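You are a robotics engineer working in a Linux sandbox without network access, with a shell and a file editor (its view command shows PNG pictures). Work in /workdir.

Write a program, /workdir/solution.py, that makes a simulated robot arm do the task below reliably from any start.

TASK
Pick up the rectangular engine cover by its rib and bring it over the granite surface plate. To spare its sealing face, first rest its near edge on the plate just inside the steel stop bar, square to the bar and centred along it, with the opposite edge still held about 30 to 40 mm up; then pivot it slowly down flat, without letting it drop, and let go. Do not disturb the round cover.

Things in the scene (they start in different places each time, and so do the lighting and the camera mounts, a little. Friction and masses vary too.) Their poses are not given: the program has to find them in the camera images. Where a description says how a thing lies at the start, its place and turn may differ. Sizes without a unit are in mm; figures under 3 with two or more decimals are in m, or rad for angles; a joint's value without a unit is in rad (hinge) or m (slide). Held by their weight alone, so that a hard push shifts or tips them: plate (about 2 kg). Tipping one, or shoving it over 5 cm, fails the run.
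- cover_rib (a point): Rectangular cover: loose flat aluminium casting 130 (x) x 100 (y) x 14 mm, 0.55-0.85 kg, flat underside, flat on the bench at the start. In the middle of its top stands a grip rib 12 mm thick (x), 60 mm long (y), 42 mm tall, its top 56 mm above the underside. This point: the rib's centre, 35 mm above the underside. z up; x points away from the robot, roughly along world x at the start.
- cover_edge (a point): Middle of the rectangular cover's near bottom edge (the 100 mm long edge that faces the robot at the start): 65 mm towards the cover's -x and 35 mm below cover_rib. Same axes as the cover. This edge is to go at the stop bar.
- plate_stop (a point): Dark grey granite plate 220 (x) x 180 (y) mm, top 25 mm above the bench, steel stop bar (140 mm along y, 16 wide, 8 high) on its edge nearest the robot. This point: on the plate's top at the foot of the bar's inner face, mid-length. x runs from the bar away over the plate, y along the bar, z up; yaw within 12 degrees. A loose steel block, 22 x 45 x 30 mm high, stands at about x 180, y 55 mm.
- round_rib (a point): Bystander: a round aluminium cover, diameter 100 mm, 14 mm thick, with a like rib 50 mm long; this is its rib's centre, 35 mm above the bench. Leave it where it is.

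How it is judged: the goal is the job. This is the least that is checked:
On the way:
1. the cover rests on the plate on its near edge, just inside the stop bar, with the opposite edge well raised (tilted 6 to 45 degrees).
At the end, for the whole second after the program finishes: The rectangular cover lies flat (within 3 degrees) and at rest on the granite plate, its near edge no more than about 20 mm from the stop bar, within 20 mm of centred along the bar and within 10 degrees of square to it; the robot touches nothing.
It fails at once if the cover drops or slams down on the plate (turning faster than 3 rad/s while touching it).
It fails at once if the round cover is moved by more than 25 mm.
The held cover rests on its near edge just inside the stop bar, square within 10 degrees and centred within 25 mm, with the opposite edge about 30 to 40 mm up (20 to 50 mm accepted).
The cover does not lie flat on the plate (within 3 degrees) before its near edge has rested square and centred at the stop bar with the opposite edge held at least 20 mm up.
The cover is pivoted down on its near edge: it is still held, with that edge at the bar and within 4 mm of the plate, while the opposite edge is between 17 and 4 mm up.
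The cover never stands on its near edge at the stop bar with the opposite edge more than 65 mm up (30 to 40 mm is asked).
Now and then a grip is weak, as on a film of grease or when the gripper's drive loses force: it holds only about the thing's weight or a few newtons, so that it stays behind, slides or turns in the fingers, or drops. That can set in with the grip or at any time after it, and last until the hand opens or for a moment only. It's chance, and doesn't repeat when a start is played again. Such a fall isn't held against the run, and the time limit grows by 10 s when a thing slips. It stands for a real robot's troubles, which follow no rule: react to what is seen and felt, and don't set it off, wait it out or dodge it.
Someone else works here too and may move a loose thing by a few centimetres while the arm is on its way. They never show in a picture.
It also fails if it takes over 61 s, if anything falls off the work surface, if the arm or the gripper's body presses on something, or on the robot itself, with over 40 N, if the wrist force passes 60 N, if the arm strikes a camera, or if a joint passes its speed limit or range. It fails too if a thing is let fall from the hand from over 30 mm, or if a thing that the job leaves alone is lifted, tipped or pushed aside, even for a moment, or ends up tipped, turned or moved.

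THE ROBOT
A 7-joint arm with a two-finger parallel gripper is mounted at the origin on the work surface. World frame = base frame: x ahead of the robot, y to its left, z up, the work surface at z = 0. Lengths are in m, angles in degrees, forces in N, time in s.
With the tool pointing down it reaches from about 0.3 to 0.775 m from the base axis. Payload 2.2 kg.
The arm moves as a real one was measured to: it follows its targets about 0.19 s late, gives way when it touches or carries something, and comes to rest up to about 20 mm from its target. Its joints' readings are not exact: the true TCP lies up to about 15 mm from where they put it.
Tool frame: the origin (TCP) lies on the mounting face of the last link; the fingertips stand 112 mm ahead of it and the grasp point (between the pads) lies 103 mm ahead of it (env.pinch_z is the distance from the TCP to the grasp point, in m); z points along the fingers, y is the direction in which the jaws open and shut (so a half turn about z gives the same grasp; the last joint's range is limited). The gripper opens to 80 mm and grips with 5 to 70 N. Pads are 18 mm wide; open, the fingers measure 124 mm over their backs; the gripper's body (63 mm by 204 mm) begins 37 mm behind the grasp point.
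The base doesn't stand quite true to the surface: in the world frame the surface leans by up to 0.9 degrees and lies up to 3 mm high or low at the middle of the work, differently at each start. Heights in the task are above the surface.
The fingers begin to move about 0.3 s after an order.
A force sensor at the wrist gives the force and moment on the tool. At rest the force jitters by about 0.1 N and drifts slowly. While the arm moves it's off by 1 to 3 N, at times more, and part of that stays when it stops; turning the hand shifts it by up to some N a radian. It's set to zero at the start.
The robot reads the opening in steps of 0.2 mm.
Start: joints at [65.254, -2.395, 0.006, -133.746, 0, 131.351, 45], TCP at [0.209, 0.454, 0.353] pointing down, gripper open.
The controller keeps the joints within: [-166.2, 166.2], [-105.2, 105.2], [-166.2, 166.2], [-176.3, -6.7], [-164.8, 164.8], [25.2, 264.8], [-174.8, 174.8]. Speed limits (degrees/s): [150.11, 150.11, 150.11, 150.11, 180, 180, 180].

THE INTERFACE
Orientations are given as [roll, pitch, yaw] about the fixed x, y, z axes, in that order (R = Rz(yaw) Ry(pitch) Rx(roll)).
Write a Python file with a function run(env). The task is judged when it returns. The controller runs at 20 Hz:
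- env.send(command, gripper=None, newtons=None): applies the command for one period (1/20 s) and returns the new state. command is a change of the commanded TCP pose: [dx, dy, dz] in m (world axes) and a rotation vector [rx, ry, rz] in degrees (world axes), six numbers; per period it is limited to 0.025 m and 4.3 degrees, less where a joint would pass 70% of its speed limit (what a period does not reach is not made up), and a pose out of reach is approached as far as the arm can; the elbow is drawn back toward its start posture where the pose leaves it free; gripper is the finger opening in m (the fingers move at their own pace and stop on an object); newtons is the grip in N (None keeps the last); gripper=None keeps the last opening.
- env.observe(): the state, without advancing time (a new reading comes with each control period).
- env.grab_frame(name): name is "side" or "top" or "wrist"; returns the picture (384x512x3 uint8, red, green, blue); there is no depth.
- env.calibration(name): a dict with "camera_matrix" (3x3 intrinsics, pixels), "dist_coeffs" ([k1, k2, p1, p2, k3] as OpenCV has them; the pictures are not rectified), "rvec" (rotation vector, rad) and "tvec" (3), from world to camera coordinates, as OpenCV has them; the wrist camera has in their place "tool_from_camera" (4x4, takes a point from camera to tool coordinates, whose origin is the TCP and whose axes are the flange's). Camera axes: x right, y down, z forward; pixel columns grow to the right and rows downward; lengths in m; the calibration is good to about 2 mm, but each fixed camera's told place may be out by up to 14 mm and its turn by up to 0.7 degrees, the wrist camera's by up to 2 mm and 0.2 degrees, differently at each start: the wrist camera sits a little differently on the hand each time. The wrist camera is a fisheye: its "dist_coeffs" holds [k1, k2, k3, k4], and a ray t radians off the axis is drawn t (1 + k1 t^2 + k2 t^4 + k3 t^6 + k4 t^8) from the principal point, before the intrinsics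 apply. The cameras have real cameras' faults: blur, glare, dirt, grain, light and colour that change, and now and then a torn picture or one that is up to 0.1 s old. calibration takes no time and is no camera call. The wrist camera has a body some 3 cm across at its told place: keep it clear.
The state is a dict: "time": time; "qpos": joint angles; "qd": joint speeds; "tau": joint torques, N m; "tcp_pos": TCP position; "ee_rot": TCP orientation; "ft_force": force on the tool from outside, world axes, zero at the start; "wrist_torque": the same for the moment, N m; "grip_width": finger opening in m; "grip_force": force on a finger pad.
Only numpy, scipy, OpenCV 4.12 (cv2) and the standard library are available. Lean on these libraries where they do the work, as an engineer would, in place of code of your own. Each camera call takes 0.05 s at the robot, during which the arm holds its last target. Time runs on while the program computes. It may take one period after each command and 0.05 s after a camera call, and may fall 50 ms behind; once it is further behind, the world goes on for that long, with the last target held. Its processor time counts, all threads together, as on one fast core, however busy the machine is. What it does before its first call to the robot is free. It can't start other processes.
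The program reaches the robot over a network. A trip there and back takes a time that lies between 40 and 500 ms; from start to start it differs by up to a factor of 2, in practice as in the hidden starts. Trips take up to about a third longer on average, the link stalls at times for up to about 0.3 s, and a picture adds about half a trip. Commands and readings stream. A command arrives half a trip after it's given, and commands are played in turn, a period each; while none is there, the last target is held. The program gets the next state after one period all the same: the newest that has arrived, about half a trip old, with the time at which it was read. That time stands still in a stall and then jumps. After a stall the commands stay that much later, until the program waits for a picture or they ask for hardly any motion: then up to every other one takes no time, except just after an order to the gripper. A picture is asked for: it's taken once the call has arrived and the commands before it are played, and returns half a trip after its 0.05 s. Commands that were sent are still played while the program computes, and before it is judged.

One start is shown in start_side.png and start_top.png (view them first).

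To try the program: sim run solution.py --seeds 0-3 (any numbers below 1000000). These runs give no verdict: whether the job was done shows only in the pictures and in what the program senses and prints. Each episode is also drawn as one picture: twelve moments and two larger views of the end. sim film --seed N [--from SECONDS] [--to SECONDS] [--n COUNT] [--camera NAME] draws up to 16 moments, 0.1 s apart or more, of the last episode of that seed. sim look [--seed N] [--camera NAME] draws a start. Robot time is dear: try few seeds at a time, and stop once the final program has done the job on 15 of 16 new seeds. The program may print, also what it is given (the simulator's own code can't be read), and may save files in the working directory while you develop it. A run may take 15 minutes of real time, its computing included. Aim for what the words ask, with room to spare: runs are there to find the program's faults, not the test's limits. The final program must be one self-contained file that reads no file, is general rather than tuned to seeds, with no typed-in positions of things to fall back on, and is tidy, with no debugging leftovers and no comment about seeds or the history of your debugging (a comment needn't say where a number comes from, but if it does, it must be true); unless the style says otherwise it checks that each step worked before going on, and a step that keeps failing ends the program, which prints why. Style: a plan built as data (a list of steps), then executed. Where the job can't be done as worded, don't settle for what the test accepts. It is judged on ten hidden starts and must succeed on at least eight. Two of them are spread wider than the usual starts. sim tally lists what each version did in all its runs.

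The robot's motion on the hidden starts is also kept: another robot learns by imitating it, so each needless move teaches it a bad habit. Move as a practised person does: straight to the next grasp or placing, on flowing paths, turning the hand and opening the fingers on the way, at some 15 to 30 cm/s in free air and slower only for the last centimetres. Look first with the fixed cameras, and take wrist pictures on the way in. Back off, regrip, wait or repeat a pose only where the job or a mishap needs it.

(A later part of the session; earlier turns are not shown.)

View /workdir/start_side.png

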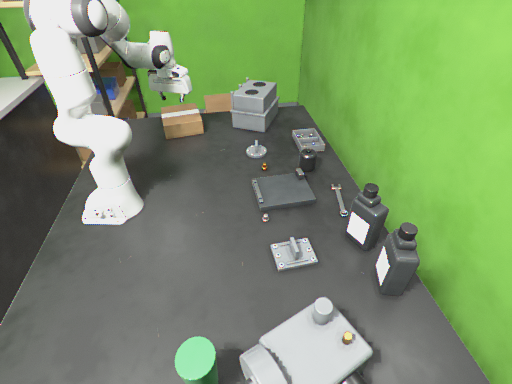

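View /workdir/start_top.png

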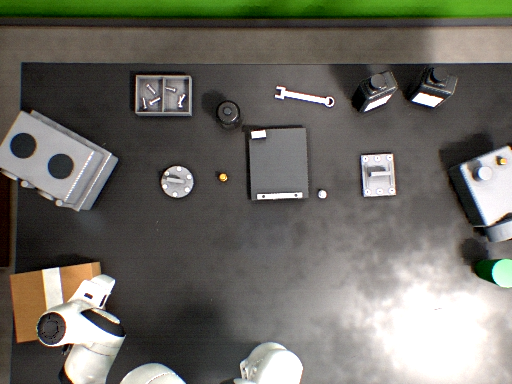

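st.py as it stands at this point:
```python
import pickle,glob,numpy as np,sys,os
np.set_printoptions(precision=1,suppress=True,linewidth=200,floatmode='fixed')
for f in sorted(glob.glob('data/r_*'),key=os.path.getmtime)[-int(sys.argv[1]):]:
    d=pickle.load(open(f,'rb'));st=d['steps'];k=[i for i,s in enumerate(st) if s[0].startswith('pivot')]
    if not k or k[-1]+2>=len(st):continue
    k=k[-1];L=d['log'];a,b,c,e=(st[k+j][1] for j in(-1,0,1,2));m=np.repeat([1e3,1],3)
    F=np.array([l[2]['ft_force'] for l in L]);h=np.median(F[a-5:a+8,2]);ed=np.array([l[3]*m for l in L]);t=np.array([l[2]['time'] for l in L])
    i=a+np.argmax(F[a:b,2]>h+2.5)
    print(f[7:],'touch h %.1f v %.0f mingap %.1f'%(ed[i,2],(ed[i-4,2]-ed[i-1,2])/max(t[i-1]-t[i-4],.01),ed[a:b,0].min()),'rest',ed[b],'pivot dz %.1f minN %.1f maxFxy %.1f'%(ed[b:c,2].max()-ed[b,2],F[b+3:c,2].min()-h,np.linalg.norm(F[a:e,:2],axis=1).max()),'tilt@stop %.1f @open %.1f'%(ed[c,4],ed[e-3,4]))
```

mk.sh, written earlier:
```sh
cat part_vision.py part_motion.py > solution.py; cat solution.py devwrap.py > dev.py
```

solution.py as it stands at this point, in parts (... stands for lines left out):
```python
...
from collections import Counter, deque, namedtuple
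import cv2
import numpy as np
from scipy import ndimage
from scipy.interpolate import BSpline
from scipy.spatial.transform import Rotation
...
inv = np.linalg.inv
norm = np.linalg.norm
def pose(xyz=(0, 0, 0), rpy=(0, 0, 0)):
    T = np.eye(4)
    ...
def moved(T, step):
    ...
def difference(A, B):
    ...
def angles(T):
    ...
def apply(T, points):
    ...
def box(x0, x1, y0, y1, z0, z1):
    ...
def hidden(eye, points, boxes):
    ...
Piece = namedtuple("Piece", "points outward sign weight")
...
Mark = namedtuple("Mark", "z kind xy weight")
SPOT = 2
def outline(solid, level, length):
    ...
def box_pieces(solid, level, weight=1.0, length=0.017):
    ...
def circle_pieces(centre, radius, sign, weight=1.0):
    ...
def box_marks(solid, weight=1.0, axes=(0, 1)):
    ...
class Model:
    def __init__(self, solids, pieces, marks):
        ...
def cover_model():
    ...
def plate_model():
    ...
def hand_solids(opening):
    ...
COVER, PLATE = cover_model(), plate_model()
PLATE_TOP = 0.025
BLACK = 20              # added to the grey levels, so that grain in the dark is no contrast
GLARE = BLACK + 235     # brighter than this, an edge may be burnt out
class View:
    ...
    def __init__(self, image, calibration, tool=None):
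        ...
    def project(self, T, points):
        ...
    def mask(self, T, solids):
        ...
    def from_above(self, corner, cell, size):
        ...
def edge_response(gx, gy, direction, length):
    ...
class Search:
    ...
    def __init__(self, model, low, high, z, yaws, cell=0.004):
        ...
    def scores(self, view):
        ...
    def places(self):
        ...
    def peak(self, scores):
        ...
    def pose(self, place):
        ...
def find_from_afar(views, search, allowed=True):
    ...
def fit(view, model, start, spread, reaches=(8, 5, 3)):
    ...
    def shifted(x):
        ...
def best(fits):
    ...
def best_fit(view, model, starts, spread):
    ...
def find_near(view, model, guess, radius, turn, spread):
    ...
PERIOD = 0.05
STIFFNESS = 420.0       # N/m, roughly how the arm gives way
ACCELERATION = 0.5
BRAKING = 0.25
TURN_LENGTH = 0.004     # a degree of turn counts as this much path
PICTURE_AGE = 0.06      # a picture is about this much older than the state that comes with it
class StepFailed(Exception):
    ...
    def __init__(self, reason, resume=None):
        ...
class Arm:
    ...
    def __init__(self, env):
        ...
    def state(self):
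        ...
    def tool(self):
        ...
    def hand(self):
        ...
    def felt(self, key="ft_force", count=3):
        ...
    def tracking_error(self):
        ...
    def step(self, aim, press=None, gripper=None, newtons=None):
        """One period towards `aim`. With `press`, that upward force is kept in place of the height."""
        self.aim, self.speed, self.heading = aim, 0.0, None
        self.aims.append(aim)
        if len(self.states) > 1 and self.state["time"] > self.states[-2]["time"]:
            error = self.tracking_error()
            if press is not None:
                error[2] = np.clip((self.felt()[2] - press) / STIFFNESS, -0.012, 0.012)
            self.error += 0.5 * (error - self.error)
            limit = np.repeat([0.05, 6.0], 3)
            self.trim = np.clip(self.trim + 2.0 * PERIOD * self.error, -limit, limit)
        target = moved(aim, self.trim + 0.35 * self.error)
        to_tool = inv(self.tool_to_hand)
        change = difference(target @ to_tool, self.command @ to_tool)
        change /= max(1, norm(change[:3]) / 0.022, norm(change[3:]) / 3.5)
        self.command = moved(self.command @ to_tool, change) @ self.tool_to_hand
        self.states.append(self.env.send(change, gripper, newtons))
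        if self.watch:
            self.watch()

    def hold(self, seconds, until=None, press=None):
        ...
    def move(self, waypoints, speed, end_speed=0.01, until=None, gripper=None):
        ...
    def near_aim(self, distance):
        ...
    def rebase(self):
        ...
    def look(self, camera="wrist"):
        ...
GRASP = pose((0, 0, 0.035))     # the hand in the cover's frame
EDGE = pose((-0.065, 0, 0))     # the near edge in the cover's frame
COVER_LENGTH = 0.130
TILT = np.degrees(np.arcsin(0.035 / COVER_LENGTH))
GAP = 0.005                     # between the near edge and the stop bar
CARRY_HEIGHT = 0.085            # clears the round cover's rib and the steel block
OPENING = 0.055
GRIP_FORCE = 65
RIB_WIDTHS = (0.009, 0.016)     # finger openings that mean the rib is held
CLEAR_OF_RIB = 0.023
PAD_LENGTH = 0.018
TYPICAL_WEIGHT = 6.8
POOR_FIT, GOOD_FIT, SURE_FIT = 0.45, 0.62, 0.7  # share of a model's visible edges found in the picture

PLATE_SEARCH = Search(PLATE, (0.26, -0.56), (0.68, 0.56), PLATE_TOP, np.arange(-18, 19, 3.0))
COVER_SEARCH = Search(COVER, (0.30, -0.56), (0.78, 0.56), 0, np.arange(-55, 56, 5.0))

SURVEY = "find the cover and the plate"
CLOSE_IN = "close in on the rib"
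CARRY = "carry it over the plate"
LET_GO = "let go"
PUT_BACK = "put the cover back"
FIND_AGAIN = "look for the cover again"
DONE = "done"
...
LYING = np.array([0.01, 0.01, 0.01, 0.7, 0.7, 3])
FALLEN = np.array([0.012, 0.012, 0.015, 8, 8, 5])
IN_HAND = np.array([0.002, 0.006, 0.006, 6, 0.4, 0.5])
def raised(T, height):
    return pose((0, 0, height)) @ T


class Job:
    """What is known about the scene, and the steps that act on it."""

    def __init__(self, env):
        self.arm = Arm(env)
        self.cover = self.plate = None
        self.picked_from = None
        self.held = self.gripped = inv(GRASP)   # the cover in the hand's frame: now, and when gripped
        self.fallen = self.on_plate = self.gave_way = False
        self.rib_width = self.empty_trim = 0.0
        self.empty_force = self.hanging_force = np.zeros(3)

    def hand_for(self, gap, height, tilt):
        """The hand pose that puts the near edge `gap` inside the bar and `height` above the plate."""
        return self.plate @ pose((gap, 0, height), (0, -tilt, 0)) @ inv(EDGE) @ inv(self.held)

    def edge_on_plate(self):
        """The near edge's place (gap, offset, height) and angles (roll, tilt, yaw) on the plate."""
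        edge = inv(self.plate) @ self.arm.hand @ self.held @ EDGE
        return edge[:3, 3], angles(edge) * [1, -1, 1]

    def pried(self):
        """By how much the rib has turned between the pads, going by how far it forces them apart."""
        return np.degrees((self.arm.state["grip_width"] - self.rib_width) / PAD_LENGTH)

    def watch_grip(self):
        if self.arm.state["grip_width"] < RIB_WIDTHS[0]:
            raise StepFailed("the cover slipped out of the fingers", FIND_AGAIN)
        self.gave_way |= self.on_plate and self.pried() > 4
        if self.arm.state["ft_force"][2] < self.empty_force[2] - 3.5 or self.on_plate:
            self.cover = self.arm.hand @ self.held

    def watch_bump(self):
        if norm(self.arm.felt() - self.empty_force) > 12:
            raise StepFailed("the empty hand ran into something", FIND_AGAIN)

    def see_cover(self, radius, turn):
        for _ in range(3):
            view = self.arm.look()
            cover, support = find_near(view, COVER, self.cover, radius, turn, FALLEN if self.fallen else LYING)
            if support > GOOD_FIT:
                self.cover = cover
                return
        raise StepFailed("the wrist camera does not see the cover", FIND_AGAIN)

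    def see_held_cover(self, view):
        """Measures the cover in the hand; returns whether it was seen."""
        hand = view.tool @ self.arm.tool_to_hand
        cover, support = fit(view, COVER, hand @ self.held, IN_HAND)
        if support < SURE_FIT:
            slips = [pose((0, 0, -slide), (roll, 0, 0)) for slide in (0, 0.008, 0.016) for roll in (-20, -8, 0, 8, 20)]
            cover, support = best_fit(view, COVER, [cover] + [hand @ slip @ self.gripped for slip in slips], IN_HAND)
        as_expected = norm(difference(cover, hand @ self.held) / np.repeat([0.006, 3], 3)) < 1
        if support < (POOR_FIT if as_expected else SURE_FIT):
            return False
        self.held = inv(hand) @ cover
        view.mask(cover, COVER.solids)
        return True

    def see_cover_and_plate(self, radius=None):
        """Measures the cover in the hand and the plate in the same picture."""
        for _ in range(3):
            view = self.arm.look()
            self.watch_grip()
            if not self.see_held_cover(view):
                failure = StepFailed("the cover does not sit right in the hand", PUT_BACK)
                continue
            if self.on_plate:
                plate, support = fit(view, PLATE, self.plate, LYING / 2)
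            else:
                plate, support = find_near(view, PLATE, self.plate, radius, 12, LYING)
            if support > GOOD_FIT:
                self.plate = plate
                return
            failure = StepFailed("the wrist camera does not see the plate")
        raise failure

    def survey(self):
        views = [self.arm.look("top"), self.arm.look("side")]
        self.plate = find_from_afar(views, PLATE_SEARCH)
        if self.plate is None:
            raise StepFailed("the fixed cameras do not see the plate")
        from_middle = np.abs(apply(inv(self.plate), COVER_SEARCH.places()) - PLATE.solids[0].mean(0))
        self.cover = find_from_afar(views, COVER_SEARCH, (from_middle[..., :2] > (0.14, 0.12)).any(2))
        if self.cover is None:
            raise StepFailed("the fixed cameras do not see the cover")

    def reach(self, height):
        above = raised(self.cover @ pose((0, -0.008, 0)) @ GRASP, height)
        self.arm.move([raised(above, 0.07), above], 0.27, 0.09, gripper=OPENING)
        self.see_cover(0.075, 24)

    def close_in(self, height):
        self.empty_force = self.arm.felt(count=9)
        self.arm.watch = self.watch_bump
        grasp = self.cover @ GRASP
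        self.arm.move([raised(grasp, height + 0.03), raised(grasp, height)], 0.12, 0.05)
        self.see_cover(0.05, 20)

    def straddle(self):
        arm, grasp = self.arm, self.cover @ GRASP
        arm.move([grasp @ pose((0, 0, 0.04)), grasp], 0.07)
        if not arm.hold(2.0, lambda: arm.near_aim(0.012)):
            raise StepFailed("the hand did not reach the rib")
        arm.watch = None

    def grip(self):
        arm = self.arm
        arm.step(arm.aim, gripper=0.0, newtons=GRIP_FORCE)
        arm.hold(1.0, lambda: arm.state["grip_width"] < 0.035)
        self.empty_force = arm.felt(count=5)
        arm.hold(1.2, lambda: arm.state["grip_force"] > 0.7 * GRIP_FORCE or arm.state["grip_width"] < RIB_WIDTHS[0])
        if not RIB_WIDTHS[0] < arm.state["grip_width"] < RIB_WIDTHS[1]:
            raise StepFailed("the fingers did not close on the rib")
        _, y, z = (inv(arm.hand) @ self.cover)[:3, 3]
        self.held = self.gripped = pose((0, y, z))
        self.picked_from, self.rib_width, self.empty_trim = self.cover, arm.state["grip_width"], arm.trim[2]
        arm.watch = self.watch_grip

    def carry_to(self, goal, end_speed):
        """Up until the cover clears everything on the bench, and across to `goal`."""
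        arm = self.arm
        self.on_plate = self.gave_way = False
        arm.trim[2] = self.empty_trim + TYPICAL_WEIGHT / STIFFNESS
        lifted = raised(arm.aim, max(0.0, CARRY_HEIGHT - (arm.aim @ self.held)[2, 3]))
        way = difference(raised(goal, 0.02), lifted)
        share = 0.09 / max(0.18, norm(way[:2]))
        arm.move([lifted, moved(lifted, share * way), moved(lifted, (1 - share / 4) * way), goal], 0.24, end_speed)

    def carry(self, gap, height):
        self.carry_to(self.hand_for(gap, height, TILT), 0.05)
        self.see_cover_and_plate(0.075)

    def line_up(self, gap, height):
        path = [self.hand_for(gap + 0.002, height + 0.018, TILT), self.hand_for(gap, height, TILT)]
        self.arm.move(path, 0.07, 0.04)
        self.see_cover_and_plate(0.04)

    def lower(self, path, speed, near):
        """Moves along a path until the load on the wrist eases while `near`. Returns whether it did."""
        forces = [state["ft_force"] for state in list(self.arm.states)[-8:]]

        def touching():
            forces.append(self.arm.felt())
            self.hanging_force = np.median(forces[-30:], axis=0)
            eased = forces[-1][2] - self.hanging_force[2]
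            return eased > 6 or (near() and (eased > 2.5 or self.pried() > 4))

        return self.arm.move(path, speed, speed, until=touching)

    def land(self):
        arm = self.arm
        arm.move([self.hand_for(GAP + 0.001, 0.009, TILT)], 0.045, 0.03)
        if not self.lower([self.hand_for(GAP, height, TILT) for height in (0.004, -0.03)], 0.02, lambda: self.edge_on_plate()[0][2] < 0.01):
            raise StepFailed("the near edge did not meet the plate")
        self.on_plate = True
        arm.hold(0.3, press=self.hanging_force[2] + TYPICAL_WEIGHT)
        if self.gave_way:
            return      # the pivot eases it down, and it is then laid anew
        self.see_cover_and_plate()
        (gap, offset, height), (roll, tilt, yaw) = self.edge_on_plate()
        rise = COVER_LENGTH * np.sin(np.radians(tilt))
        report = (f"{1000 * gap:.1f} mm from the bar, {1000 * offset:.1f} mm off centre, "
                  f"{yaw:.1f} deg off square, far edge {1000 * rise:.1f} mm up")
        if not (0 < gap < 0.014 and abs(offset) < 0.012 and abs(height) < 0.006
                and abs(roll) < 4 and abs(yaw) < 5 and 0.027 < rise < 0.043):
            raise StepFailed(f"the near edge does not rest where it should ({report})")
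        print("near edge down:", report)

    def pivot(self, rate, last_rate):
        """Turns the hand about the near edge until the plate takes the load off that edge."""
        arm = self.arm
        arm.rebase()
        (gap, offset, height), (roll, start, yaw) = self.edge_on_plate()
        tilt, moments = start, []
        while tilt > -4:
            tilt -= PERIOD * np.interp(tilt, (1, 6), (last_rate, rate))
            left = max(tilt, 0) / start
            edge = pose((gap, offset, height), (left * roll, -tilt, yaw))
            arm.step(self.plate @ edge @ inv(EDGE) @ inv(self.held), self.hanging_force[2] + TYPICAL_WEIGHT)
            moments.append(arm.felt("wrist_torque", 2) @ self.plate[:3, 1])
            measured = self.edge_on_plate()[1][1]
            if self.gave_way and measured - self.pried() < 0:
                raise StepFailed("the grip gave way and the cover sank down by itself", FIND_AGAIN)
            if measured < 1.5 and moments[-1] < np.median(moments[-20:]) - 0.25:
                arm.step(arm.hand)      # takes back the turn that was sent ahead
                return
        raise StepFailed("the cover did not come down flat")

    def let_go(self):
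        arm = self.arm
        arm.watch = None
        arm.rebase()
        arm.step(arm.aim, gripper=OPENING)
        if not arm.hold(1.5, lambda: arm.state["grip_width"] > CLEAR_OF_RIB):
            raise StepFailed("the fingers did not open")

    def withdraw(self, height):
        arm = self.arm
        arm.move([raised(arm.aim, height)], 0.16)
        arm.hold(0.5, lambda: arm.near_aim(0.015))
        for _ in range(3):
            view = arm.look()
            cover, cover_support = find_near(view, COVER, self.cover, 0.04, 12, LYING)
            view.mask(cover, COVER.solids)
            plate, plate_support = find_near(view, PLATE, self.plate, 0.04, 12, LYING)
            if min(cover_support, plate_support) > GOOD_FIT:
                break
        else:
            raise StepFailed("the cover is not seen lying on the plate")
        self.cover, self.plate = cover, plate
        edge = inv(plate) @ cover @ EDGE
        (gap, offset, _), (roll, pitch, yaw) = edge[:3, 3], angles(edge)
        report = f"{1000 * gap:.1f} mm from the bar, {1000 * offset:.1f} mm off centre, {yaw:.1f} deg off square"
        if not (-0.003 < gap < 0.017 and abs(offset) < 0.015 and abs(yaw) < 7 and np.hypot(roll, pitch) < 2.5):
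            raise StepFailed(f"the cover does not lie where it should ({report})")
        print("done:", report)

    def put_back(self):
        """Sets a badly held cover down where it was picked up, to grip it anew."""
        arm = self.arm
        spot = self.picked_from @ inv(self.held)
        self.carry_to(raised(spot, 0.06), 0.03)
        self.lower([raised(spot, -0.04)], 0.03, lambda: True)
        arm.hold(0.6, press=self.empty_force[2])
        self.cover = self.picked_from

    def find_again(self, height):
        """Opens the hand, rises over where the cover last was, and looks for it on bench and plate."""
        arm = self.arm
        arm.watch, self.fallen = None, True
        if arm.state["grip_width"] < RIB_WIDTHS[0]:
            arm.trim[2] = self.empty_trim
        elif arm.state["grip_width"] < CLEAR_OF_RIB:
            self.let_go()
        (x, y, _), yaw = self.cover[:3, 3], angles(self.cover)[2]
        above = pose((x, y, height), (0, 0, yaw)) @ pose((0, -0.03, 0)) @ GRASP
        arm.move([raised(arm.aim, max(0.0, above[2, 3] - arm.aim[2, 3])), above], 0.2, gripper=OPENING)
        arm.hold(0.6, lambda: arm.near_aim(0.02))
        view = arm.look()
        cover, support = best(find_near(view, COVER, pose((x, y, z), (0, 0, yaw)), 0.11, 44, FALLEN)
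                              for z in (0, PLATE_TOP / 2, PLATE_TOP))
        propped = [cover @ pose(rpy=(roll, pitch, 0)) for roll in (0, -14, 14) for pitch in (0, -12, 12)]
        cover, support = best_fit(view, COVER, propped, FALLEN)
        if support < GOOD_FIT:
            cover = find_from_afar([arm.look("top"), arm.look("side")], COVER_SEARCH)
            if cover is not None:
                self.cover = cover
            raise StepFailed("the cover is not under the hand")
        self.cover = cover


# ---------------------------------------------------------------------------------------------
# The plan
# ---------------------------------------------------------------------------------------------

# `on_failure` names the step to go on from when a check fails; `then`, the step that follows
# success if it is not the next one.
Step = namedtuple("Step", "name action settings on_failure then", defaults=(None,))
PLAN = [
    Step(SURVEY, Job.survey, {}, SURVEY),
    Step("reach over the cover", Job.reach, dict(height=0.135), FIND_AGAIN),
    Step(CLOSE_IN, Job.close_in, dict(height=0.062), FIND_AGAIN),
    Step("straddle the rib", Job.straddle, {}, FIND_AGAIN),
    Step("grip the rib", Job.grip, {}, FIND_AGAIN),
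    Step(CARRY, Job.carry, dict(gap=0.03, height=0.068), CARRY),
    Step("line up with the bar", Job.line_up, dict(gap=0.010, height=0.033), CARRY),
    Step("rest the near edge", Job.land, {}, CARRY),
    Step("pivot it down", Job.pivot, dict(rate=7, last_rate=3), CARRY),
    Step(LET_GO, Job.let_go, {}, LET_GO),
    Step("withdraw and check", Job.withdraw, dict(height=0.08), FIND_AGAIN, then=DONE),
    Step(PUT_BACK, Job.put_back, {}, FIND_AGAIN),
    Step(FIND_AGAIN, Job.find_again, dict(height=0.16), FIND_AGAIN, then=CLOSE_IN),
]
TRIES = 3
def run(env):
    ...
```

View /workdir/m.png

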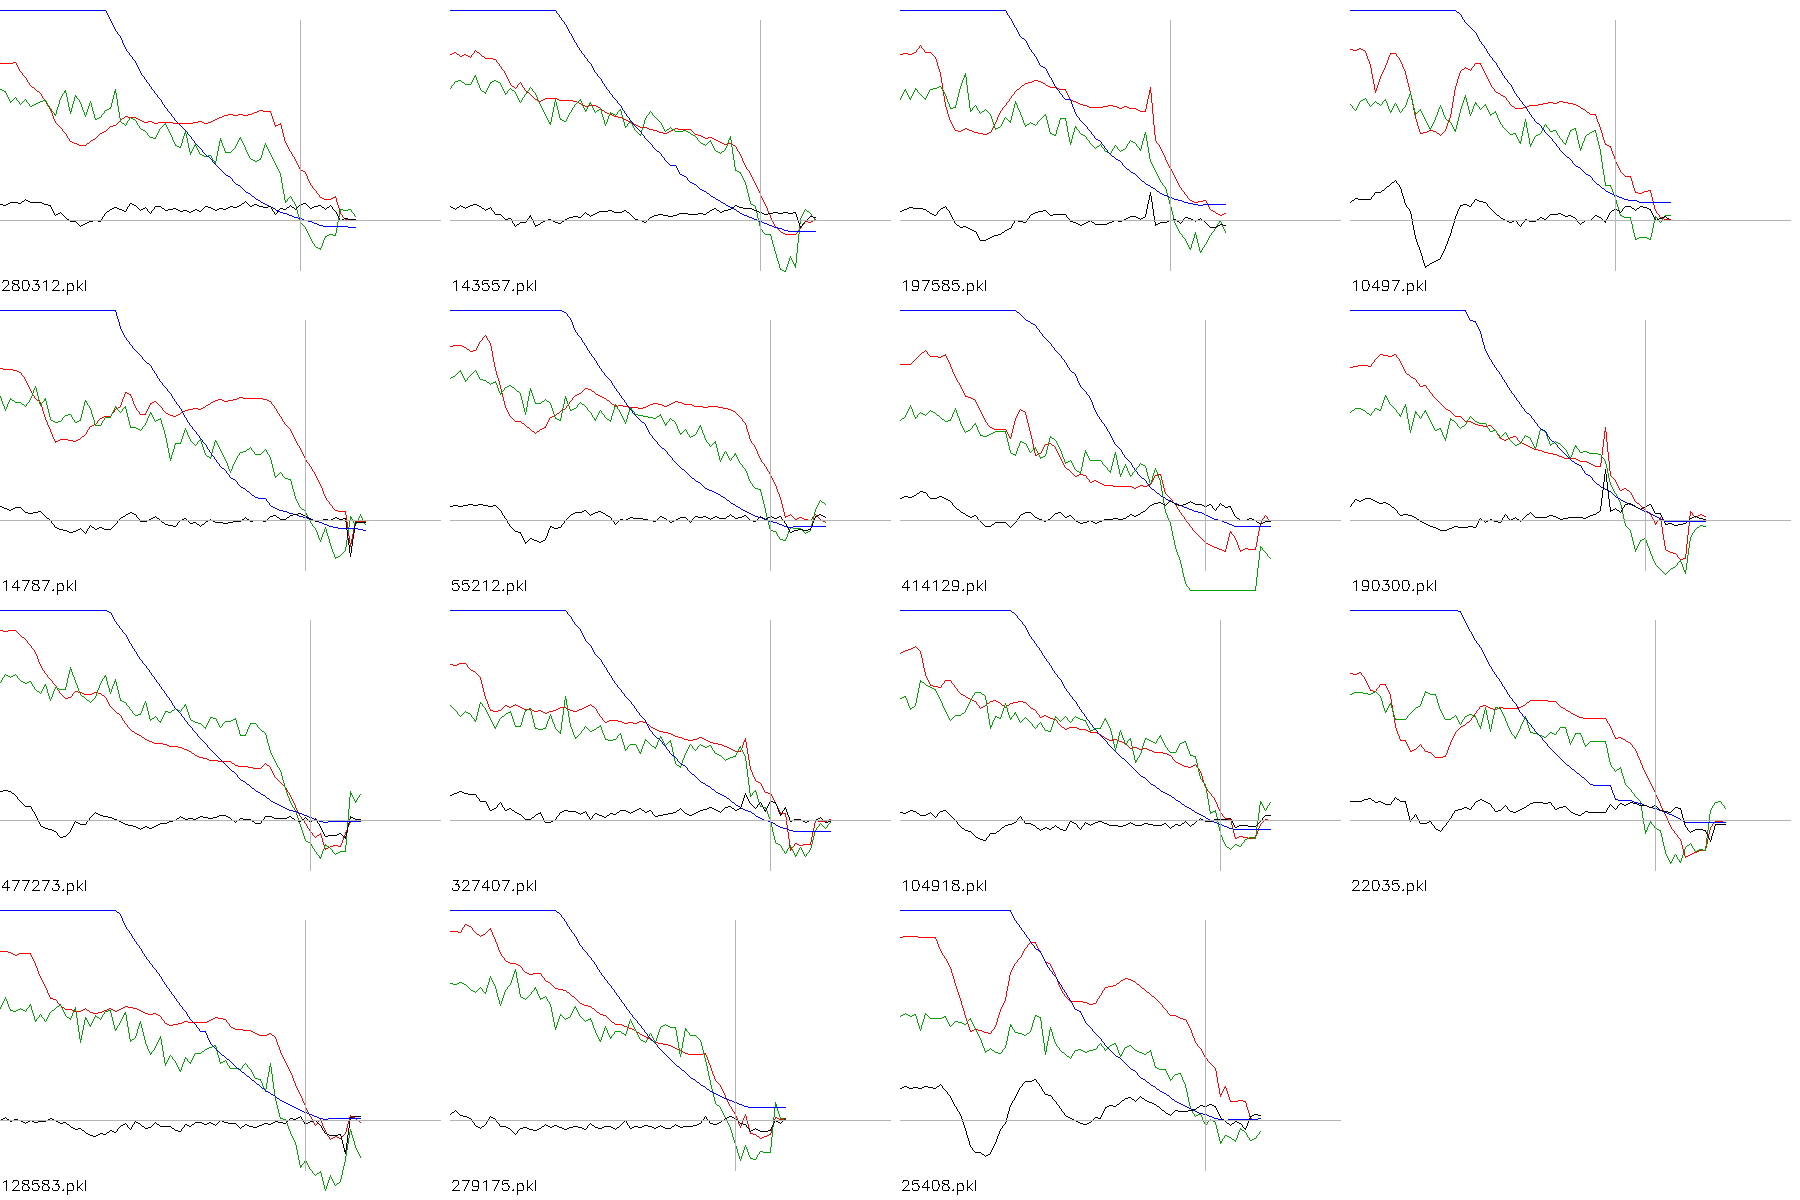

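```bash
cd /workdir; python3 - <<'E'
s=open('part_motion.py').read()
def rep(a,b):
    global s
    assert s.count(a)==1,a
    s=s.replace(a,b)
rep("np.clip((self.felt()[2] - press) / STIFFNESS, -0.012, 0.012)","np.clip(0.6 * (self.felt()[2] - press) / STIFFNESS, -0.01, 0.01)")
rep('''        arm.move([self.hand_for(GAP + 0.001, 0.009, TILT)], 0.045, 0.03)
        if not self.lower([self.hand_for(GAP, height, TILT) for height in (0.004, -0.03)], 0.02, lambda: self.edge_on_plate()[0][2] < 0.01):
''','''        # The last millimetres towards the bar are made only when the edge is below the bar's top.
        arm.move([self.hand_for(GAP + 0.006, 0.014, TILT)], 0.04, 0.025)
        path = [self.hand_for(gap, height, TILT) for gap, height in ((GAP + 0.003, 0.005), (GAP, -0.001), (GAP, -0.03))]
        if not self.lower(path, 0.018, lambda: self.edge_on_plate()[0][2] < 0.012):
''')
rep("dict(gap=0.010, height=0.033)","dict(gap=0.014, height=0.033)")
rep("dict(gap=0.03, height=0.068)","dict(gap=0.032, height=0.068)")
rep("0 < gap < 0.014 and abs(offset) < 0.012 and abs(height) < 0.006","0 < gap < 0.014 and abs(offset) < 0.012 and abs(height) < 0.007")
rep("edge = pose((gap, offset, height), (left * roll, -tilt, yaw))","edge = pose((left * gap + (1 - left) * min(gap, GAP), offset, height), (left * roll, -tilt, yaw))")
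rep('''            moments.append(arm.felt("wrist_torque", 2) @ self.plate[:3, 1])
''','''            moment = arm.felt("wrist_torque") + np.cross([0, 0, SENSOR_HEIGHT], arm.felt())
            moments.append(moment @ self.plate[:3, 1])
''')
rep("measured < 1.5 and","measured < 2 and")
rep("TYPICAL_WEIGHT = 6.8\n","TYPICAL_WEIGHT = 6.8\nSENSOR_HEIGHT = 0.24            # of the wrist sensor above the cover's underside, roughly\n")
open('part_motion.py','w').write(s)
E
sh mk.sh; sed -n '/^# The arm$/,$p' solution.py; awk 'length>120' solution.py
```

```bash
cd /workdir; sim run dev.py --seeds 14-19 | grep -v drawn; python3 st.py 6
```

```text
# The arm
# ---------------------------------------------------------------------------------------------

PERIOD = 0.05
STIFFNESS = 420.0       # N/m, roughly how the arm gives way
ACCELERATION = 0.5
BRAKING = 0.25
TURN_LENGTH = 0.004     # a degree of turn counts as this much path
PICTURE_AGE = 0.06      # a picture is about this much older than the state that comes with it


class StepFailed(Exception):
    """A step's check failed. `resume` names the step to go on from, if not the plan's usual one."""

    def __init__(self, reason, resume=None):
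        super().__init__(reason)
        self.resume = resume


class Arm:
    """Steers the hand frame: origin between the pads, x along the jaws' travel, z up the fingers.

    The arm lags, sags and sticks, so a slow PI loop trims the command until the measured pose
    follows the aim.
    """

    def __init__(self, env):
        self.env = env
        self.tool_to_hand = pose((0, 0, env.pinch_z), (180, 0, 90))
        self.calibrations = {name: env.calibration(name) for name in ("top", "side", "wrist")}
        self.states = deque([env.observe()], maxlen=30)
        self.aim = self.command = self.hand
        self.aims = deque([self.aim] * 30, maxlen=30)
        self.trim, self.error = np.zeros(6), np.zeros(6)
        self.speed, self.heading = 0.0, None    # with which the last move ended
        self.picture_times = []
        self.watch = None

    @property
    def state(self):
        return self.states[-1]

    @property
    def tool(self):
        return pose(self.state["tcp_pos"], self.state["ee_rot"])

    @property
    def hand(self):
        return self.tool @ self.tool_to_hand

    def felt(self, key="ft_force", count=3):
        """The median of the latest readings."""
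        return np.median([state[key] for state in list(self.states)[-count:]], axis=0)

    def tracking_error(self):
        """How far the hand is from where it is due by now. Counts for little along fast moves."""
        lag = min(round(np.median(self.picture_times) / PERIOD) + 2, 20)
        error = min((difference(self.aims[-k], self.hand) for k in (lag - 1, lag, lag + 1)),
                    key=lambda e: norm(e[:3]))
        recent = np.array([T[:3, 3] for T in self.aims])[-lag - 5:]
        velocity = np.abs(recent[3:] - recent[:-3]).max(0) / (3 * PERIOD)
        speed = np.full(6, norm(velocity * [1, 1, 0.5]))
        speed[2] = norm(velocity * [0.2, 0.2, 1])
        limit = np.repeat([0.015, 2.5], 3)
        return np.clip(error, -limit, limit) / (1 + (speed / 0.07) ** 2)

    def step(self, aim, press=None, gripper=None, newtons=None):
        """One period towards `aim`. With `press`, that upward force is kept in place of the height."""
        self.aim, self.speed, self.heading = aim, 0.0, None
        self.aims.append(aim)
        if len(self.states) > 1 and self.state["time"] > self.states[-2]["time"]:
            error = self.tracking_error()
            if press is not None:
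                error[2] = np.clip(0.6 * (self.felt()[2] - press) / STIFFNESS, -0.01, 0.01)
            self.error += 0.5 * (error - self.error)
            limit = np.repeat([0.05, 6.0], 3)
            self.trim = np.clip(self.trim + 2.0 * PERIOD * self.error, -limit, limit)
        target = moved(aim, self.trim + 0.35 * self.error)
        to_tool = inv(self.tool_to_hand)
        change = difference(target @ to_tool, self.command @ to_tool)
        change /= max(1, norm(change[:3]) / 0.022, norm(change[3:]) / 3.5)
        self.command = moved(self.command @ to_tool, change) @ self.tool_to_hand
        self.states.append(self.env.send(change, gripper, newtons))
        if self.watch:
            self.watch()

    def hold(self, seconds, until=None, press=None):
        """Keeps the aim. Returns whether `until` came true."""
        for _ in range(round(seconds / PERIOD)):
            if until and until():
                return True
            self.step(self.aim, press)
        return bool(until and until())

    def move(self, waypoints, speed, end_speed=0.01, until=None, gripper=None):
        """Follows a curve to the last waypoint, rounding the others. Returns whether `until` stopped it."""
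        start = self.aim
        corners = np.array([np.zeros(6)] + [difference(w, start) for w in waypoints])
        degree = min(2, len(waypoints))
        knots = np.r_[[0] * degree, np.linspace(0, 1, len(corners) - degree + 1), [1] * degree]
        curve = BSpline(knots, corners, degree)
        u = np.linspace(0, 1, 200)
        strides = norm(np.diff(curve(u), axis=0) * np.repeat([1, TURN_LENGTH], 3), axis=1)
        along = np.r_[0, np.cumsum(strides)]
        s, v = 0.0, self.speed
        while s < along[-1]:
            braking = np.sqrt(end_speed ** 2 + 2 * BRAKING * max(0, along[-1] - s - v * PERIOD))
            v = min(speed, v + ACCELERATION * PERIOD, braking)
            s += v * PERIOD
            self.step(moved(start, curve(np.interp(s, along, u))), gripper=gripper)
            gripper = None
            if until and until():
                return True
        self.speed, self.heading = v, (curve(u[-1]) - curve(u[-2])) / (strides[-1] + 1e-12)
        return False

    def near_aim(self, distance):
        return norm(self.aim[:3, 3] - self.hand[:3, 3]) < distance

    def rebase(self):
        """Takes the hand's present pose as the aim, and leaves the command as it is."""
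        self.aim = self.hand
        self.aims.extend([self.aim] * self.aims.maxlen)
        self.trim, self.error = difference(self.command, self.aim), np.zeros(6)

    def look(self, camera="wrist"):
        """Takes a picture. No commands flow meanwhile, so a move under way is carried on across the gap."""
        speed, lead = self.speed, np.zeros(6)
        if self.heading is not None and speed > 0.03:
            lead = self.heading * speed * min(np.median(self.picture_times), 0.3) / 2
            self.step(moved(self.aim, lead))
        self.states.append(self.env.observe())
        asked, before = self.state["time"], self.tool
        image = self.env.grab_frame(camera)
        self.states.append(self.env.observe())
        self.picture_times.append(max(self.state["time"] - asked, 2 * PERIOD))
        self.aims.extend([self.aim] * round(self.picture_times[-1] / PERIOD))
        self.aim, self.speed = moved(self.aim, lead), speed
        if camera != "wrist":
            return View(image, self.calibrations[camera])
        tool = moved(self.tool, difference(before, self.tool) * PICTURE_AGE / self.picture_times[-1])
        view = View(image, self.calibrations[camera], tool)
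        view.mask(tool, hand_solids(self.state["grip_width"]))
        return view


# ---------------------------------------------------------------------------------------------
# The steps
# ---------------------------------------------------------------------------------------------

GRASP = pose((0, 0, 0.035))     # the hand in the cover's frame
EDGE = pose((-0.065, 0, 0))     # the near edge in the cover's frame
COVER_LENGTH = 0.130
TILT = np.degrees(np.arcsin(0.035 / COVER_LENGTH))
GAP = 0.005                     # between the near edge and the stop bar
CARRY_HEIGHT = 0.085            # clears the round cover's rib and the steel block
OPENING = 0.055
GRIP_FORCE = 65
RIB_WIDTHS = (0.009, 0.016)     # finger openings that mean the rib is held
CLEAR_OF_RIB = 0.023
PAD_LENGTH = 0.018
TYPICAL_WEIGHT = 6.8
SENSOR_HEIGHT = 0.24            # of the wrist sensor above the cover's underside, roughly
POOR_FIT, GOOD_FIT, SURE_FIT = 0.45, 0.62, 0.7  # share of a model's visible edges found in the picture

PLATE_SEARCH = Search(PLATE, (0.26, -0.56), (0.68, 0.56), PLATE_TOP, np.arange(-18, 19, 3.0))
COVER_SEARCH = Search(COVER, (0.30, -0.56), (0.78, 0.56), 0, np.arange(-55, 56, 5.0))

SURVEY = "find the cover and the plate"
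CLOSE_IN = "close in on the rib"
CARRY = "carry it over the plate"
LET_GO = "let go"
PUT_BACK = "put the cover back"
FIND_AGAIN = "look for the cover again"
DONE = "done"

# How far a pose may be from the first guess, along and about the thing's own axes.
LYING = np.array([0.01, 0.01, 0.01, 0.7, 0.7, 3])
FALLEN = np.array([0.012, 0.012, 0.015, 8, 8, 5])
IN_HAND = np.array([0.002, 0.006, 0.006, 6, 0.4, 0.5])


def raised(T, height):
    return pose((0, 0, height)) @ T


class Job:
    """What is known about the scene, and the steps that act on it."""

    def __init__(self, env):
        self.arm = Arm(env)
        self.cover = self.plate = None
        self.picked_from = None
        self.held = self.gripped = inv(GRASP)   # the cover in the hand's frame: now, and when gripped
        self.fallen = self.on_plate = self.gave_way = False
        self.rib_width = self.empty_trim = 0.0
        self.empty_force = self.hanging_force = np.zeros(3)

    def hand_for(self, gap, height, tilt):
        """The hand pose that puts the near edge `gap` inside the bar and `height` above the plate."""
        return self.plate @ pose((gap, 0, height), (0, -tilt, 0)) @ inv(EDGE) @ inv(self.held)

    def edge_on_plate(self):
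        """The near edge's place (gap, offset, height) and angles (roll, tilt, yaw) on the plate."""
        edge = inv(self.plate) @ self.arm.hand @ self.held @ EDGE
        return edge[:3, 3], angles(edge) * [1, -1, 1]

    def pried(self):
        """By how much the rib has turned between the pads, going by how far it forces them apart."""
        return np.degrees((self.arm.state["grip_width"] - self.rib_width) / PAD_LENGTH)

    def watch_grip(self):
        if self.arm.state["grip_width"] < RIB_WIDTHS[0]:
            raise StepFailed("the cover slipped out of the fingers", FIND_AGAIN)
        self.gave_way |= self.on_plate and self.pried() > 4
        if self.arm.state["ft_force"][2] < self.empty_force[2] - 3.5 or self.on_plate:
            self.cover = self.arm.hand @ self.held

    def watch_bump(self):
        if norm(self.arm.felt() - self.empty_force) > 12:
            raise StepFailed("the empty hand ran into something", FIND_AGAIN)

    def see_cover(self, radius, turn):
        for _ in range(3):
            view = self.arm.look()
            cover, support = find_near(view, COVER, self.cover, radius, turn, FALLEN if self.fallen else LYING)
            if support > GOOD_FIT:
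                self.cover = cover
                return
        raise StepFailed("the wrist camera does not see the cover", FIND_AGAIN)

    def see_held_cover(self, view):
        """Measures the cover in the hand; returns whether it was seen."""
        hand = view.tool @ self.arm.tool_to_hand
        cover, support = fit(view, COVER, hand @ self.held, IN_HAND)
        if support < SURE_FIT:
            slips = [pose((0, 0, -slide), (roll, 0, 0)) for slide in (0, 0.008, 0.016) for roll in (-20, -8, 0, 8, 20)]
            cover, support = best_fit(view, COVER, [cover] + [hand @ slip @ self.gripped for slip in slips], IN_HAND)
        as_expected = norm(difference(cover, hand @ self.held) / np.repeat([0.006, 3], 3)) < 1
        if support < (POOR_FIT if as_expected else SURE_FIT):
            return False
        self.held = inv(hand) @ cover
        view.mask(cover, COVER.solids)
        return True

    def see_cover_and_plate(self, radius=None):
        """Measures the cover in the hand and the plate in the same picture."""
        for _ in range(3):
            view = self.arm.look()
            self.watch_grip()
            if not self.see_held_cover(view):
                failure = StepFailed("the cover does not sit right in the hand", PUT_BACK)
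                continue
            if self.on_plate:
                plate, support = fit(view, PLATE, self.plate, LYING / 2)
            else:
                plate, support = find_near(view, PLATE, self.plate, radius, 12, LYING)
            if support > GOOD_FIT:
                self.plate = plate
                return
            failure = StepFailed("the wrist camera does not see the plate")
        raise failure

    def survey(self):
        views = [self.arm.look("top"), self.arm.look("side")]
        self.plate = find_from_afar(views, PLATE_SEARCH)
        if self.plate is None:
            raise StepFailed("the fixed cameras do not see the plate")
        from_middle = np.abs(apply(inv(self.plate), COVER_SEARCH.places()) - PLATE.solids[0].mean(0))
        self.cover = find_from_afar(views, COVER_SEARCH, (from_middle[..., :2] > (0.14, 0.12)).any(2))
        if self.cover is None:
            raise StepFailed("the fixed cameras do not see the cover")

    def reach(self, height):
        above = raised(self.cover @ pose((0, -0.008, 0)) @ GRASP, height)
        self.arm.move([raised(above, 0.07), above], 0.27, 0.09, gripper=OPENING)
        self.see_cover(0.075, 24)

    def close_in(self, height):
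        self.empty_force = self.arm.felt(count=9)
        self.arm.watch = self.watch_bump
        grasp = self.cover @ GRASP
        self.arm.move([raised(grasp, height + 0.03), raised(grasp, height)], 0.12, 0.05)
        self.see_cover(0.05, 20)

    def straddle(self):
        arm, grasp = self.arm, self.cover @ GRASP
        arm.move([grasp @ pose((0, 0, 0.04)), grasp], 0.07)
        if not arm.hold(2.0, lambda: arm.near_aim(0.012)):
            raise StepFailed("the hand did not reach the rib")
        arm.watch = None

    def grip(self):
        arm = self.arm
        arm.step(arm.aim, gripper=0.0, newtons=GRIP_FORCE)
        arm.hold(1.0, lambda: arm.state["grip_width"] < 0.035)
        self.empty_force = arm.felt(count=5)
        arm.hold(1.2, lambda: arm.state["grip_force"] > 0.7 * GRIP_FORCE or arm.state["grip_width"] < RIB_WIDTHS[0])
        if not RIB_WIDTHS[0] < arm.state["grip_width"] < RIB_WIDTHS[1]:
            raise StepFailed("the fingers did not close on the rib")
        _, y, z = (inv(arm.hand) @ self.cover)[:3, 3]
        self.held = self.gripped = pose((0, y, z))
        self.picked_from, self.rib_width, self.empty_trim = self.cover, arm.state["grip_width"], arm.trim[2]
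        arm.watch = self.watch_grip

    def carry_to(self, goal, end_speed):
        """Up until the cover clears everything on the bench, and across to `goal`."""
        arm = self.arm
        self.on_plate = self.gave_way = False
        arm.trim[2] = self.empty_trim + TYPICAL_WEIGHT / STIFFNESS
        lifted = raised(arm.aim, max(0.0, CARRY_HEIGHT - (arm.aim @ self.held)[2, 3]))
        way = difference(raised(goal, 0.02), lifted)
        share = 0.09 / max(0.18, norm(way[:2]))
        arm.move([lifted, moved(lifted, share * way), moved(lifted, (1 - share / 4) * way), goal], 0.24, end_speed)

    def carry(self, gap, height):
        self.carry_to(self.hand_for(gap, height, TILT), 0.05)
        self.see_cover_and_plate(0.075)

    def line_up(self, gap, height):
        path = [self.hand_for(gap + 0.002, height + 0.018, TILT), self.hand_for(gap, height, TILT)]
        self.arm.move(path, 0.07, 0.04)
        self.see_cover_and_plate(0.04)

    def lower(self, path, speed, near):
        """Moves along a path until the load on the wrist eases while `near`. Returns whether it did."""
        forces = [state["ft_force"] for state in list(self.arm.states)[-8:]]

        def touching():
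            forces.append(self.arm.felt())
            self.hanging_force = np.median(forces[-30:], axis=0)
            eased = forces[-1][2] - self.hanging_force[2]
            return eased > 6 or (near() and (eased > 2.5 or self.pried() > 4))

        return self.arm.move(path, speed, speed, until=touching)

    def land(self):
        arm = self.arm
        # The last millimetres towards the bar are made only when the edge is below the bar's top.
        arm.move([self.hand_for(GAP + 0.006, 0.014, TILT)], 0.04, 0.025)
        path = [self.hand_for(gap, height, TILT) for gap, height in ((GAP + 0.003, 0.005), (GAP, -0.001), (GAP, -0.03))]
        if not self.lower(path, 0.018, lambda: self.edge_on_plate()[0][2] < 0.012):
            raise StepFailed("the near edge did not meet the plate")
        self.on_plate = True
        arm.hold(0.3, press=self.hanging_force[2] + TYPICAL_WEIGHT)
        if self.gave_way:
            return      # the pivot eases it down, and it is then laid anew
        self.see_cover_and_plate()
        (gap, offset, height), (roll, tilt, yaw) = self.edge_on_plate()
        rise = COVER_LENGTH * np.sin(np.radians(tilt))
        report = (f"{1000 * gap:.1f} mm from the bar, {1000 * offset:.1f} mm off centre, "
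                  f"{yaw:.1f} deg off square, far edge {1000 * rise:.1f} mm up")
        if not (0 < gap < 0.014 and abs(offset) < 0.012 and abs(height) < 0.007
                and abs(roll) < 4 and abs(yaw) < 5 and 0.027 < rise < 0.043):
            raise StepFailed(f"the near edge does not rest where it should ({report})")
        print("near edge down:", report)

    def pivot(self, rate, last_rate):
        """Turns the hand about the near edge until the plate takes the load off that edge."""
        arm = self.arm
        arm.rebase()
        (gap, offset, height), (roll, start, yaw) = self.edge_on_plate()
        tilt, moments = start, []
        while tilt > -4:
            tilt -= PERIOD * np.interp(tilt, (1, 6), (last_rate, rate))
            left = max(tilt, 0) / start
            edge = pose((left * gap + (1 - left) * min(gap, GAP), offset, height), (left * roll, -tilt, yaw))
            arm.step(self.plate @ edge @ inv(EDGE) @ inv(self.held), self.hanging_force[2] + TYPICAL_WEIGHT)
            moment = arm.felt("wrist_torque") + np.cross([0, 0, SENSOR_HEIGHT], arm.felt())
            moments.append(moment @ self.plate[:3, 1])
            measured = self.edge_on_plate()[1][1]
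            if self.gave_way and measured - self.pried() < 0:
                raise StepFailed("the grip gave way and the cover sank down by itself", FIND_AGAIN)
            if measured < 2 and moments[-1] < np.median(moments[-20:]) - 0.25:
                arm.step(arm.hand)      # takes back the turn that was sent ahead
                return
        raise StepFailed("the cover did not come down flat")

    def let_go(self):
        arm = self.arm
        arm.watch = None
        arm.rebase()
        arm.step(arm.aim, gripper=OPENING)
        if not arm.hold(1.5, lambda: arm.state["grip_width"] > CLEAR_OF_RIB):
            raise StepFailed("the fingers did not open")

    def withdraw(self, height):
        arm = self.arm
        arm.move([raised(arm.aim, height)], 0.16)
        arm.hold(0.5, lambda: arm.near_aim(0.015))
        for _ in range(3):
            view = arm.look()
            cover, cover_support = find_near(view, COVER, self.cover, 0.04, 12, LYING)
            view.mask(cover, COVER.solids)
            plate, plate_support = find_near(view, PLATE, self.plate, 0.04, 12, LYING)
            if min(cover_support, plate_support) > GOOD_FIT:
                break
        else:
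            raise StepFailed("the cover is not seen lying on the plate")
        self.cover, self.plate = cover, plate
        edge = inv(plate) @ cover @ EDGE
        (gap, offset, _), (roll, pitch, yaw) = edge[:3, 3], angles(edge)
        report = f"{1000 * gap:.1f} mm from the bar, {1000 * offset:.1f} mm off centre, {yaw:.1f} deg off square"
        if not (-0.003 < gap < 0.017 and abs(offset) < 0.015 and abs(yaw) < 7 and np.hypot(roll, pitch) < 2.5):
            raise StepFailed(f"the cover does not lie where it should ({report})")
        print("done:", report)

    def put_back(self):
        """Sets a badly held cover down where it was picked up, to grip it anew."""
        arm = self.arm
        spot = self.picked_from @ inv(self.held)
        self.carry_to(raised(spot, 0.06), 0.03)
        self.lower([raised(spot, -0.04)], 0.03, lambda: True)
        arm.hold(0.6, press=self.empty_force[2])
        self.cover = self.picked_from

    def find_again(self, height):
        """Opens the hand, rises over where the cover last was, and looks for it on bench and plate."""
        arm = self.arm
        arm.watch, self.fallen = None, True
        if arm.state["grip_width"] < RIB_WIDTHS[0]:
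            arm.trim[2] = self.empty_trim
        elif arm.state["grip_width"] < CLEAR_OF_RIB:
            self.let_go()
        (x, y, _), yaw = self.cover[:3, 3], angles(self.cover)[2]
        above = pose((x, y, height), (0, 0, yaw)) @ pose((0, -0.03, 0)) @ GRASP
        arm.move([raised(arm.aim, max(0.0, above[2, 3] - arm.aim[2, 3])), above], 0.2, gripper=OPENING)
        arm.hold(0.6, lambda: arm.near_aim(0.02))
        view = arm.look()
        cover, support = best(find_near(view, COVER, pose((x, y, z), (0, 0, yaw)), 0.11, 44, FALLEN)
                              for z in (0, PLATE_TOP / 2, PLATE_TOP))
        propped = [cover @ pose(rpy=(roll, pitch, 0)) for roll in (0, -14, 14) for pitch in (0, -12, 12)]
        cover, support = best_fit(view, COVER, propped, FALLEN)
        if support < GOOD_FIT:
            cover = find_from_afar([arm.look("top"), arm.look("side")], COVER_SEARCH)
            if cover is not None:
                self.cover = cover
            raise StepFailed("the cover is not under the hand")
        self.cover = cover


# ---------------------------------------------------------------------------------------------
# The plan
# ---------------------------------------------------------------------------------------------

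# `on_failure` names the step to go on from when a check fails; `then`, the step that follows
# success if it is not the next one.
Step = namedtuple("Step", "name action settings on_failure then", defaults=(None,))
PLAN = [
    Step(SURVEY, Job.survey, {}, SURVEY),
    Step("reach over the cover", Job.reach, dict(height=0.135), FIND_AGAIN),
    Step(CLOSE_IN, Job.close_in, dict(height=0.062), FIND_AGAIN),
    Step("straddle the rib", Job.straddle, {}, FIND_AGAIN),
    Step("grip the rib", Job.grip, {}, FIND_AGAIN),
    Step(CARRY, Job.carry, dict(gap=0.032, height=0.068), CARRY),
    Step("line up with the bar", Job.line_up, dict(gap=0.014, height=0.033), CARRY),
    Step("rest the near edge", Job.land, {}, CARRY),
    Step("pivot it down", Job.pivot, dict(rate=7, last_rate=3), CARRY),
    Step(LET_GO, Job.let_go, {}, LET_GO),
    Step("withdraw and check", Job.withdraw, dict(height=0.08), FIND_AGAIN, then=DONE),
    Step(PUT_BACK, Job.put_back, {}, FIND_AGAIN),
    Step(FIND_AGAIN, Job.find_again, dict(height=0.16), FIND_AGAIN, then=CLOSE_IN),
]
TRIES = 3


def run(env):
    job = Job(env)
    names = [step.name for step in PLAN]
    failures = Counter()
    name = names[0]
    while name != DONE:
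        step = PLAN[names.index(name)]
        try:
            step.action(job, **step.settings)
            name = step.then or names[names.index(name) + 1]
        except StepFailed as failure:
            failures[name] += 1
            print(f"{job.arm.state['time']:.1f} s, {name}: {failure}")
            if failures[name] == TRIES:
                print(f"stopping: '{name}' failed {TRIES} times")
                return
            name = failure.resume or step.on_failure
```

```text
seed 14: ran (17.87 s, 0.19 s of it while the program computed)
  peaks (forces smoothed over 0.04 s; joint_speed as a share of its limit): {'wrist_N': 9.11, 'joint_speed': 0.3}
  printed:
    near edge down: 7.4 mm from the bar, 0.3 mm off centre, -0.4 deg off square, far edge 36.1 mm up
    done: 5.8 mm from the bar, 1.4 mm off centre, -0.3 deg off square
    data/r_279175.pkl trip 0.19 2C:0.89 3C:0.90 4C:0.80 4P:0.95 5C:0.88 5P:0.94 6C:0.86 6P:0.94 7C:0.89 7P:0.96
    find@0.0 reach@0.3 close@4.3 straddle@5.1 grip@6.1 carry@7.0 line@9.0 rest@9.8 pivot@11.8 let@14.5 withdraw@15.1
seed 15: ran (17.93 s, 0.2 s of it while the program computed)
  peaks (forces smoothed over 0.04 s; joint_speed as a share of its limit): {'wrist_N': 7.54, 'joint_speed': 0.25}
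  printed:
    near edge down: 9.4 mm from the bar, -2.4 mm off centre, -0.5 deg off square, far edge 38.5 mm up
    done: 7.0 mm from the bar, -0.9 mm off centre, -0.4 deg off square
    data/r_25408.pkl trip 0.30 2C:0.93 3C:0.86 4C:0.86 4P:0.94 5C:0.80 5P:0.96 6C:0.85 6P:0.95 7C:0.82 7P:0.99
    find@0.0 reach@0.4 close@2.8 straddle@3.7 grip@4.6 carry@5.6 line@7.9 rest@8.9 pivot@11.1 let@14.5 withdraw@15.1
seed 16: ran (19.31 s, 0.2 s of it while the program computed)
  peaks (forces smoothed over 0.04 s; joint_speed as a share of its limit): {'wrist_N': 6.87, 'joint_speed': 0.28}; upsets: ['cover was moved 20 mm at 2.5 s']
  printed:
    near edge down: 7.5 mm from the bar, -1.6 mm off centre, 0.3 deg off square, far edge 35.7 mm up
    done: 5.8 mm from the bar, -1.9 mm off centre, 0.5 deg off square
    data/r_48009.pkl trip 0.26 2C:0.98 3C:0.93 4C:0.91 4P:0.83 5C:0.92 5P:0.93 6C:0.76 6P:0.94 7C:0.93 7P:0.92
    find@0.0 reach@0.4 close@3.5 straddle@4.5 grip@5.4 carry@6.3 line@9.9 rest@10.8 pivot@12.6 let@15.5 withdraw@16.2
seed 17: ran (17.32 s, 0.21 s of it while the program computed)
  peaks (forces smoothed over 0.04 s; joint_speed as a share of its limit): {'wrist_N': 7.41, 'joint_speed': 0.28}
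  printed:
    near edge down: 7.5 mm from the bar, 0.4 mm off centre, 0.0 deg off square, far edge 35.5 mm up
    done: 5.4 mm from the bar, 1.2 mm off centre, 0.0 deg off square
    data/r_52930.pkl trip 0.25 2C:1.00 3C:0.99 4C:0.96 4P:0.94 5C:0.99 5P:1.00 6C:0.96 6P:0.94 7C:0.97 7P:0.98
    find@0.0 reach@0.3 close@2.6 straddle@3.6 grip@4.5 carry@5.6 line@8.1 rest@8.9 pivot@10.9 let@13.8 withdraw@14.4
seed 18: ran (17.31 s, 0.28 s of it while the program computed)
  peaks (forces smoothed over 0.04 s; joint_speed as a share of its limit): {'wrist_N': 7.78, 'joint_speed': 0.24}; upsets: ['cover was moved 35 mm at 1.8 s']
  printed:
    near edge down: 7.4 mm from the bar, -3.2 mm off centre, -0.0 deg off square, far edge 35.6 mm up
    done: 7.2 mm from the bar, -1.7 mm off centre, -0.0 deg off square
    data/r_57947.pkl trip 0.21 2C:0.96 3C:0.96 4C:0.97 4P:0.98 5C:0.95 5P:0.94 6C:0.90 6P:0.97 7C:0.91 7P:0.97
    find@0.0 reach@0.3 close@2.3 straddle@3.4 grip@4.5 carry@5.4 line@8.0 rest@8.9 pivot@10.8 let@13.7 withdraw@14.4
seed 19: ran (20.48 s, 0.19 s of it while the program computed)
  peaks (forces smoothed over 0.04 s; joint_speed as a share of its limit): {'wrist_N': 6.96, 'joint_speed': 0.28}
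  printed:
    near edge down: 7.7 mm from the bar, -0.9 mm off centre, 0.2 deg off square, far edge 35.7 mm up
    done: 9.2 mm from the bar, 0.4 mm off centre, 0.3 deg off square
    data/r_169159.pkl trip 0.26 2C:0.90 3C:0.93 4C:0.92 4P:0.96 5C:0.83 5P:0.98 6C:0.85 6P:1.00 7C:0.93 7P:0.98
    find@0.0 reach@0.5 close@4.9 straddle@5.7 grip@6.5 carry@7.5 line@10.2 rest@11.3 pivot@13.4 let@16.5 withdraw@17.3
6 run
25408.pkl touch h 9.8 v 32 mingap 9.8 rest [ 9.4 -2.4  2.7 -0.2 17.2 -0.5] pivot dz 2.1 minN 2.2 maxFxy 2.6 tilt@stop 0.5 @open 0.1
279175.pkl touch h 3.0 v 18 mingap 4.6 rest [ 7.4  0.3  2.9 -0.5 16.1 -0.4] pivot dz 1.4 minN 5.8 maxFxy 2.1 tilt@stop 1.1 @open 0.8
52930.pkl touch h -1.0 v 21 mingap 5.4 rest [ 7.5  0.4  1.1 -0.4 15.9  0.0] pivot dz 1.0 minN 5.7 maxFxy 2.1 tilt@stop 0.5 @open 0.2
48009.pkl touch h 4.5 v 16 mingap 8.0 rest [ 7.5 -1.6  3.0 -1.1 15.9  0.3] pivot dz 2.0 minN 5.6 maxFxy 2.3 tilt@stop 0.5 @open 0.0
57947.pkl touch h 2.4 v 16 mingap 6.9 rest [ 7.4 -3.2  1.9 -0.2 15.9 -0.0] pivot dz 0.6 minN 5.2 maxFxy 2.4 tilt@stop 0.5 @open 0.1
169159.pkl touch h 2.6 v 24 mingap 6.6 rest [ 7.7 -0.9  1.5 -0.1 16.0  0.2] pivot dz 1.2 minN 5.2 maxFxy 2.0 tilt@stop 0.3 @open -0.4
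```

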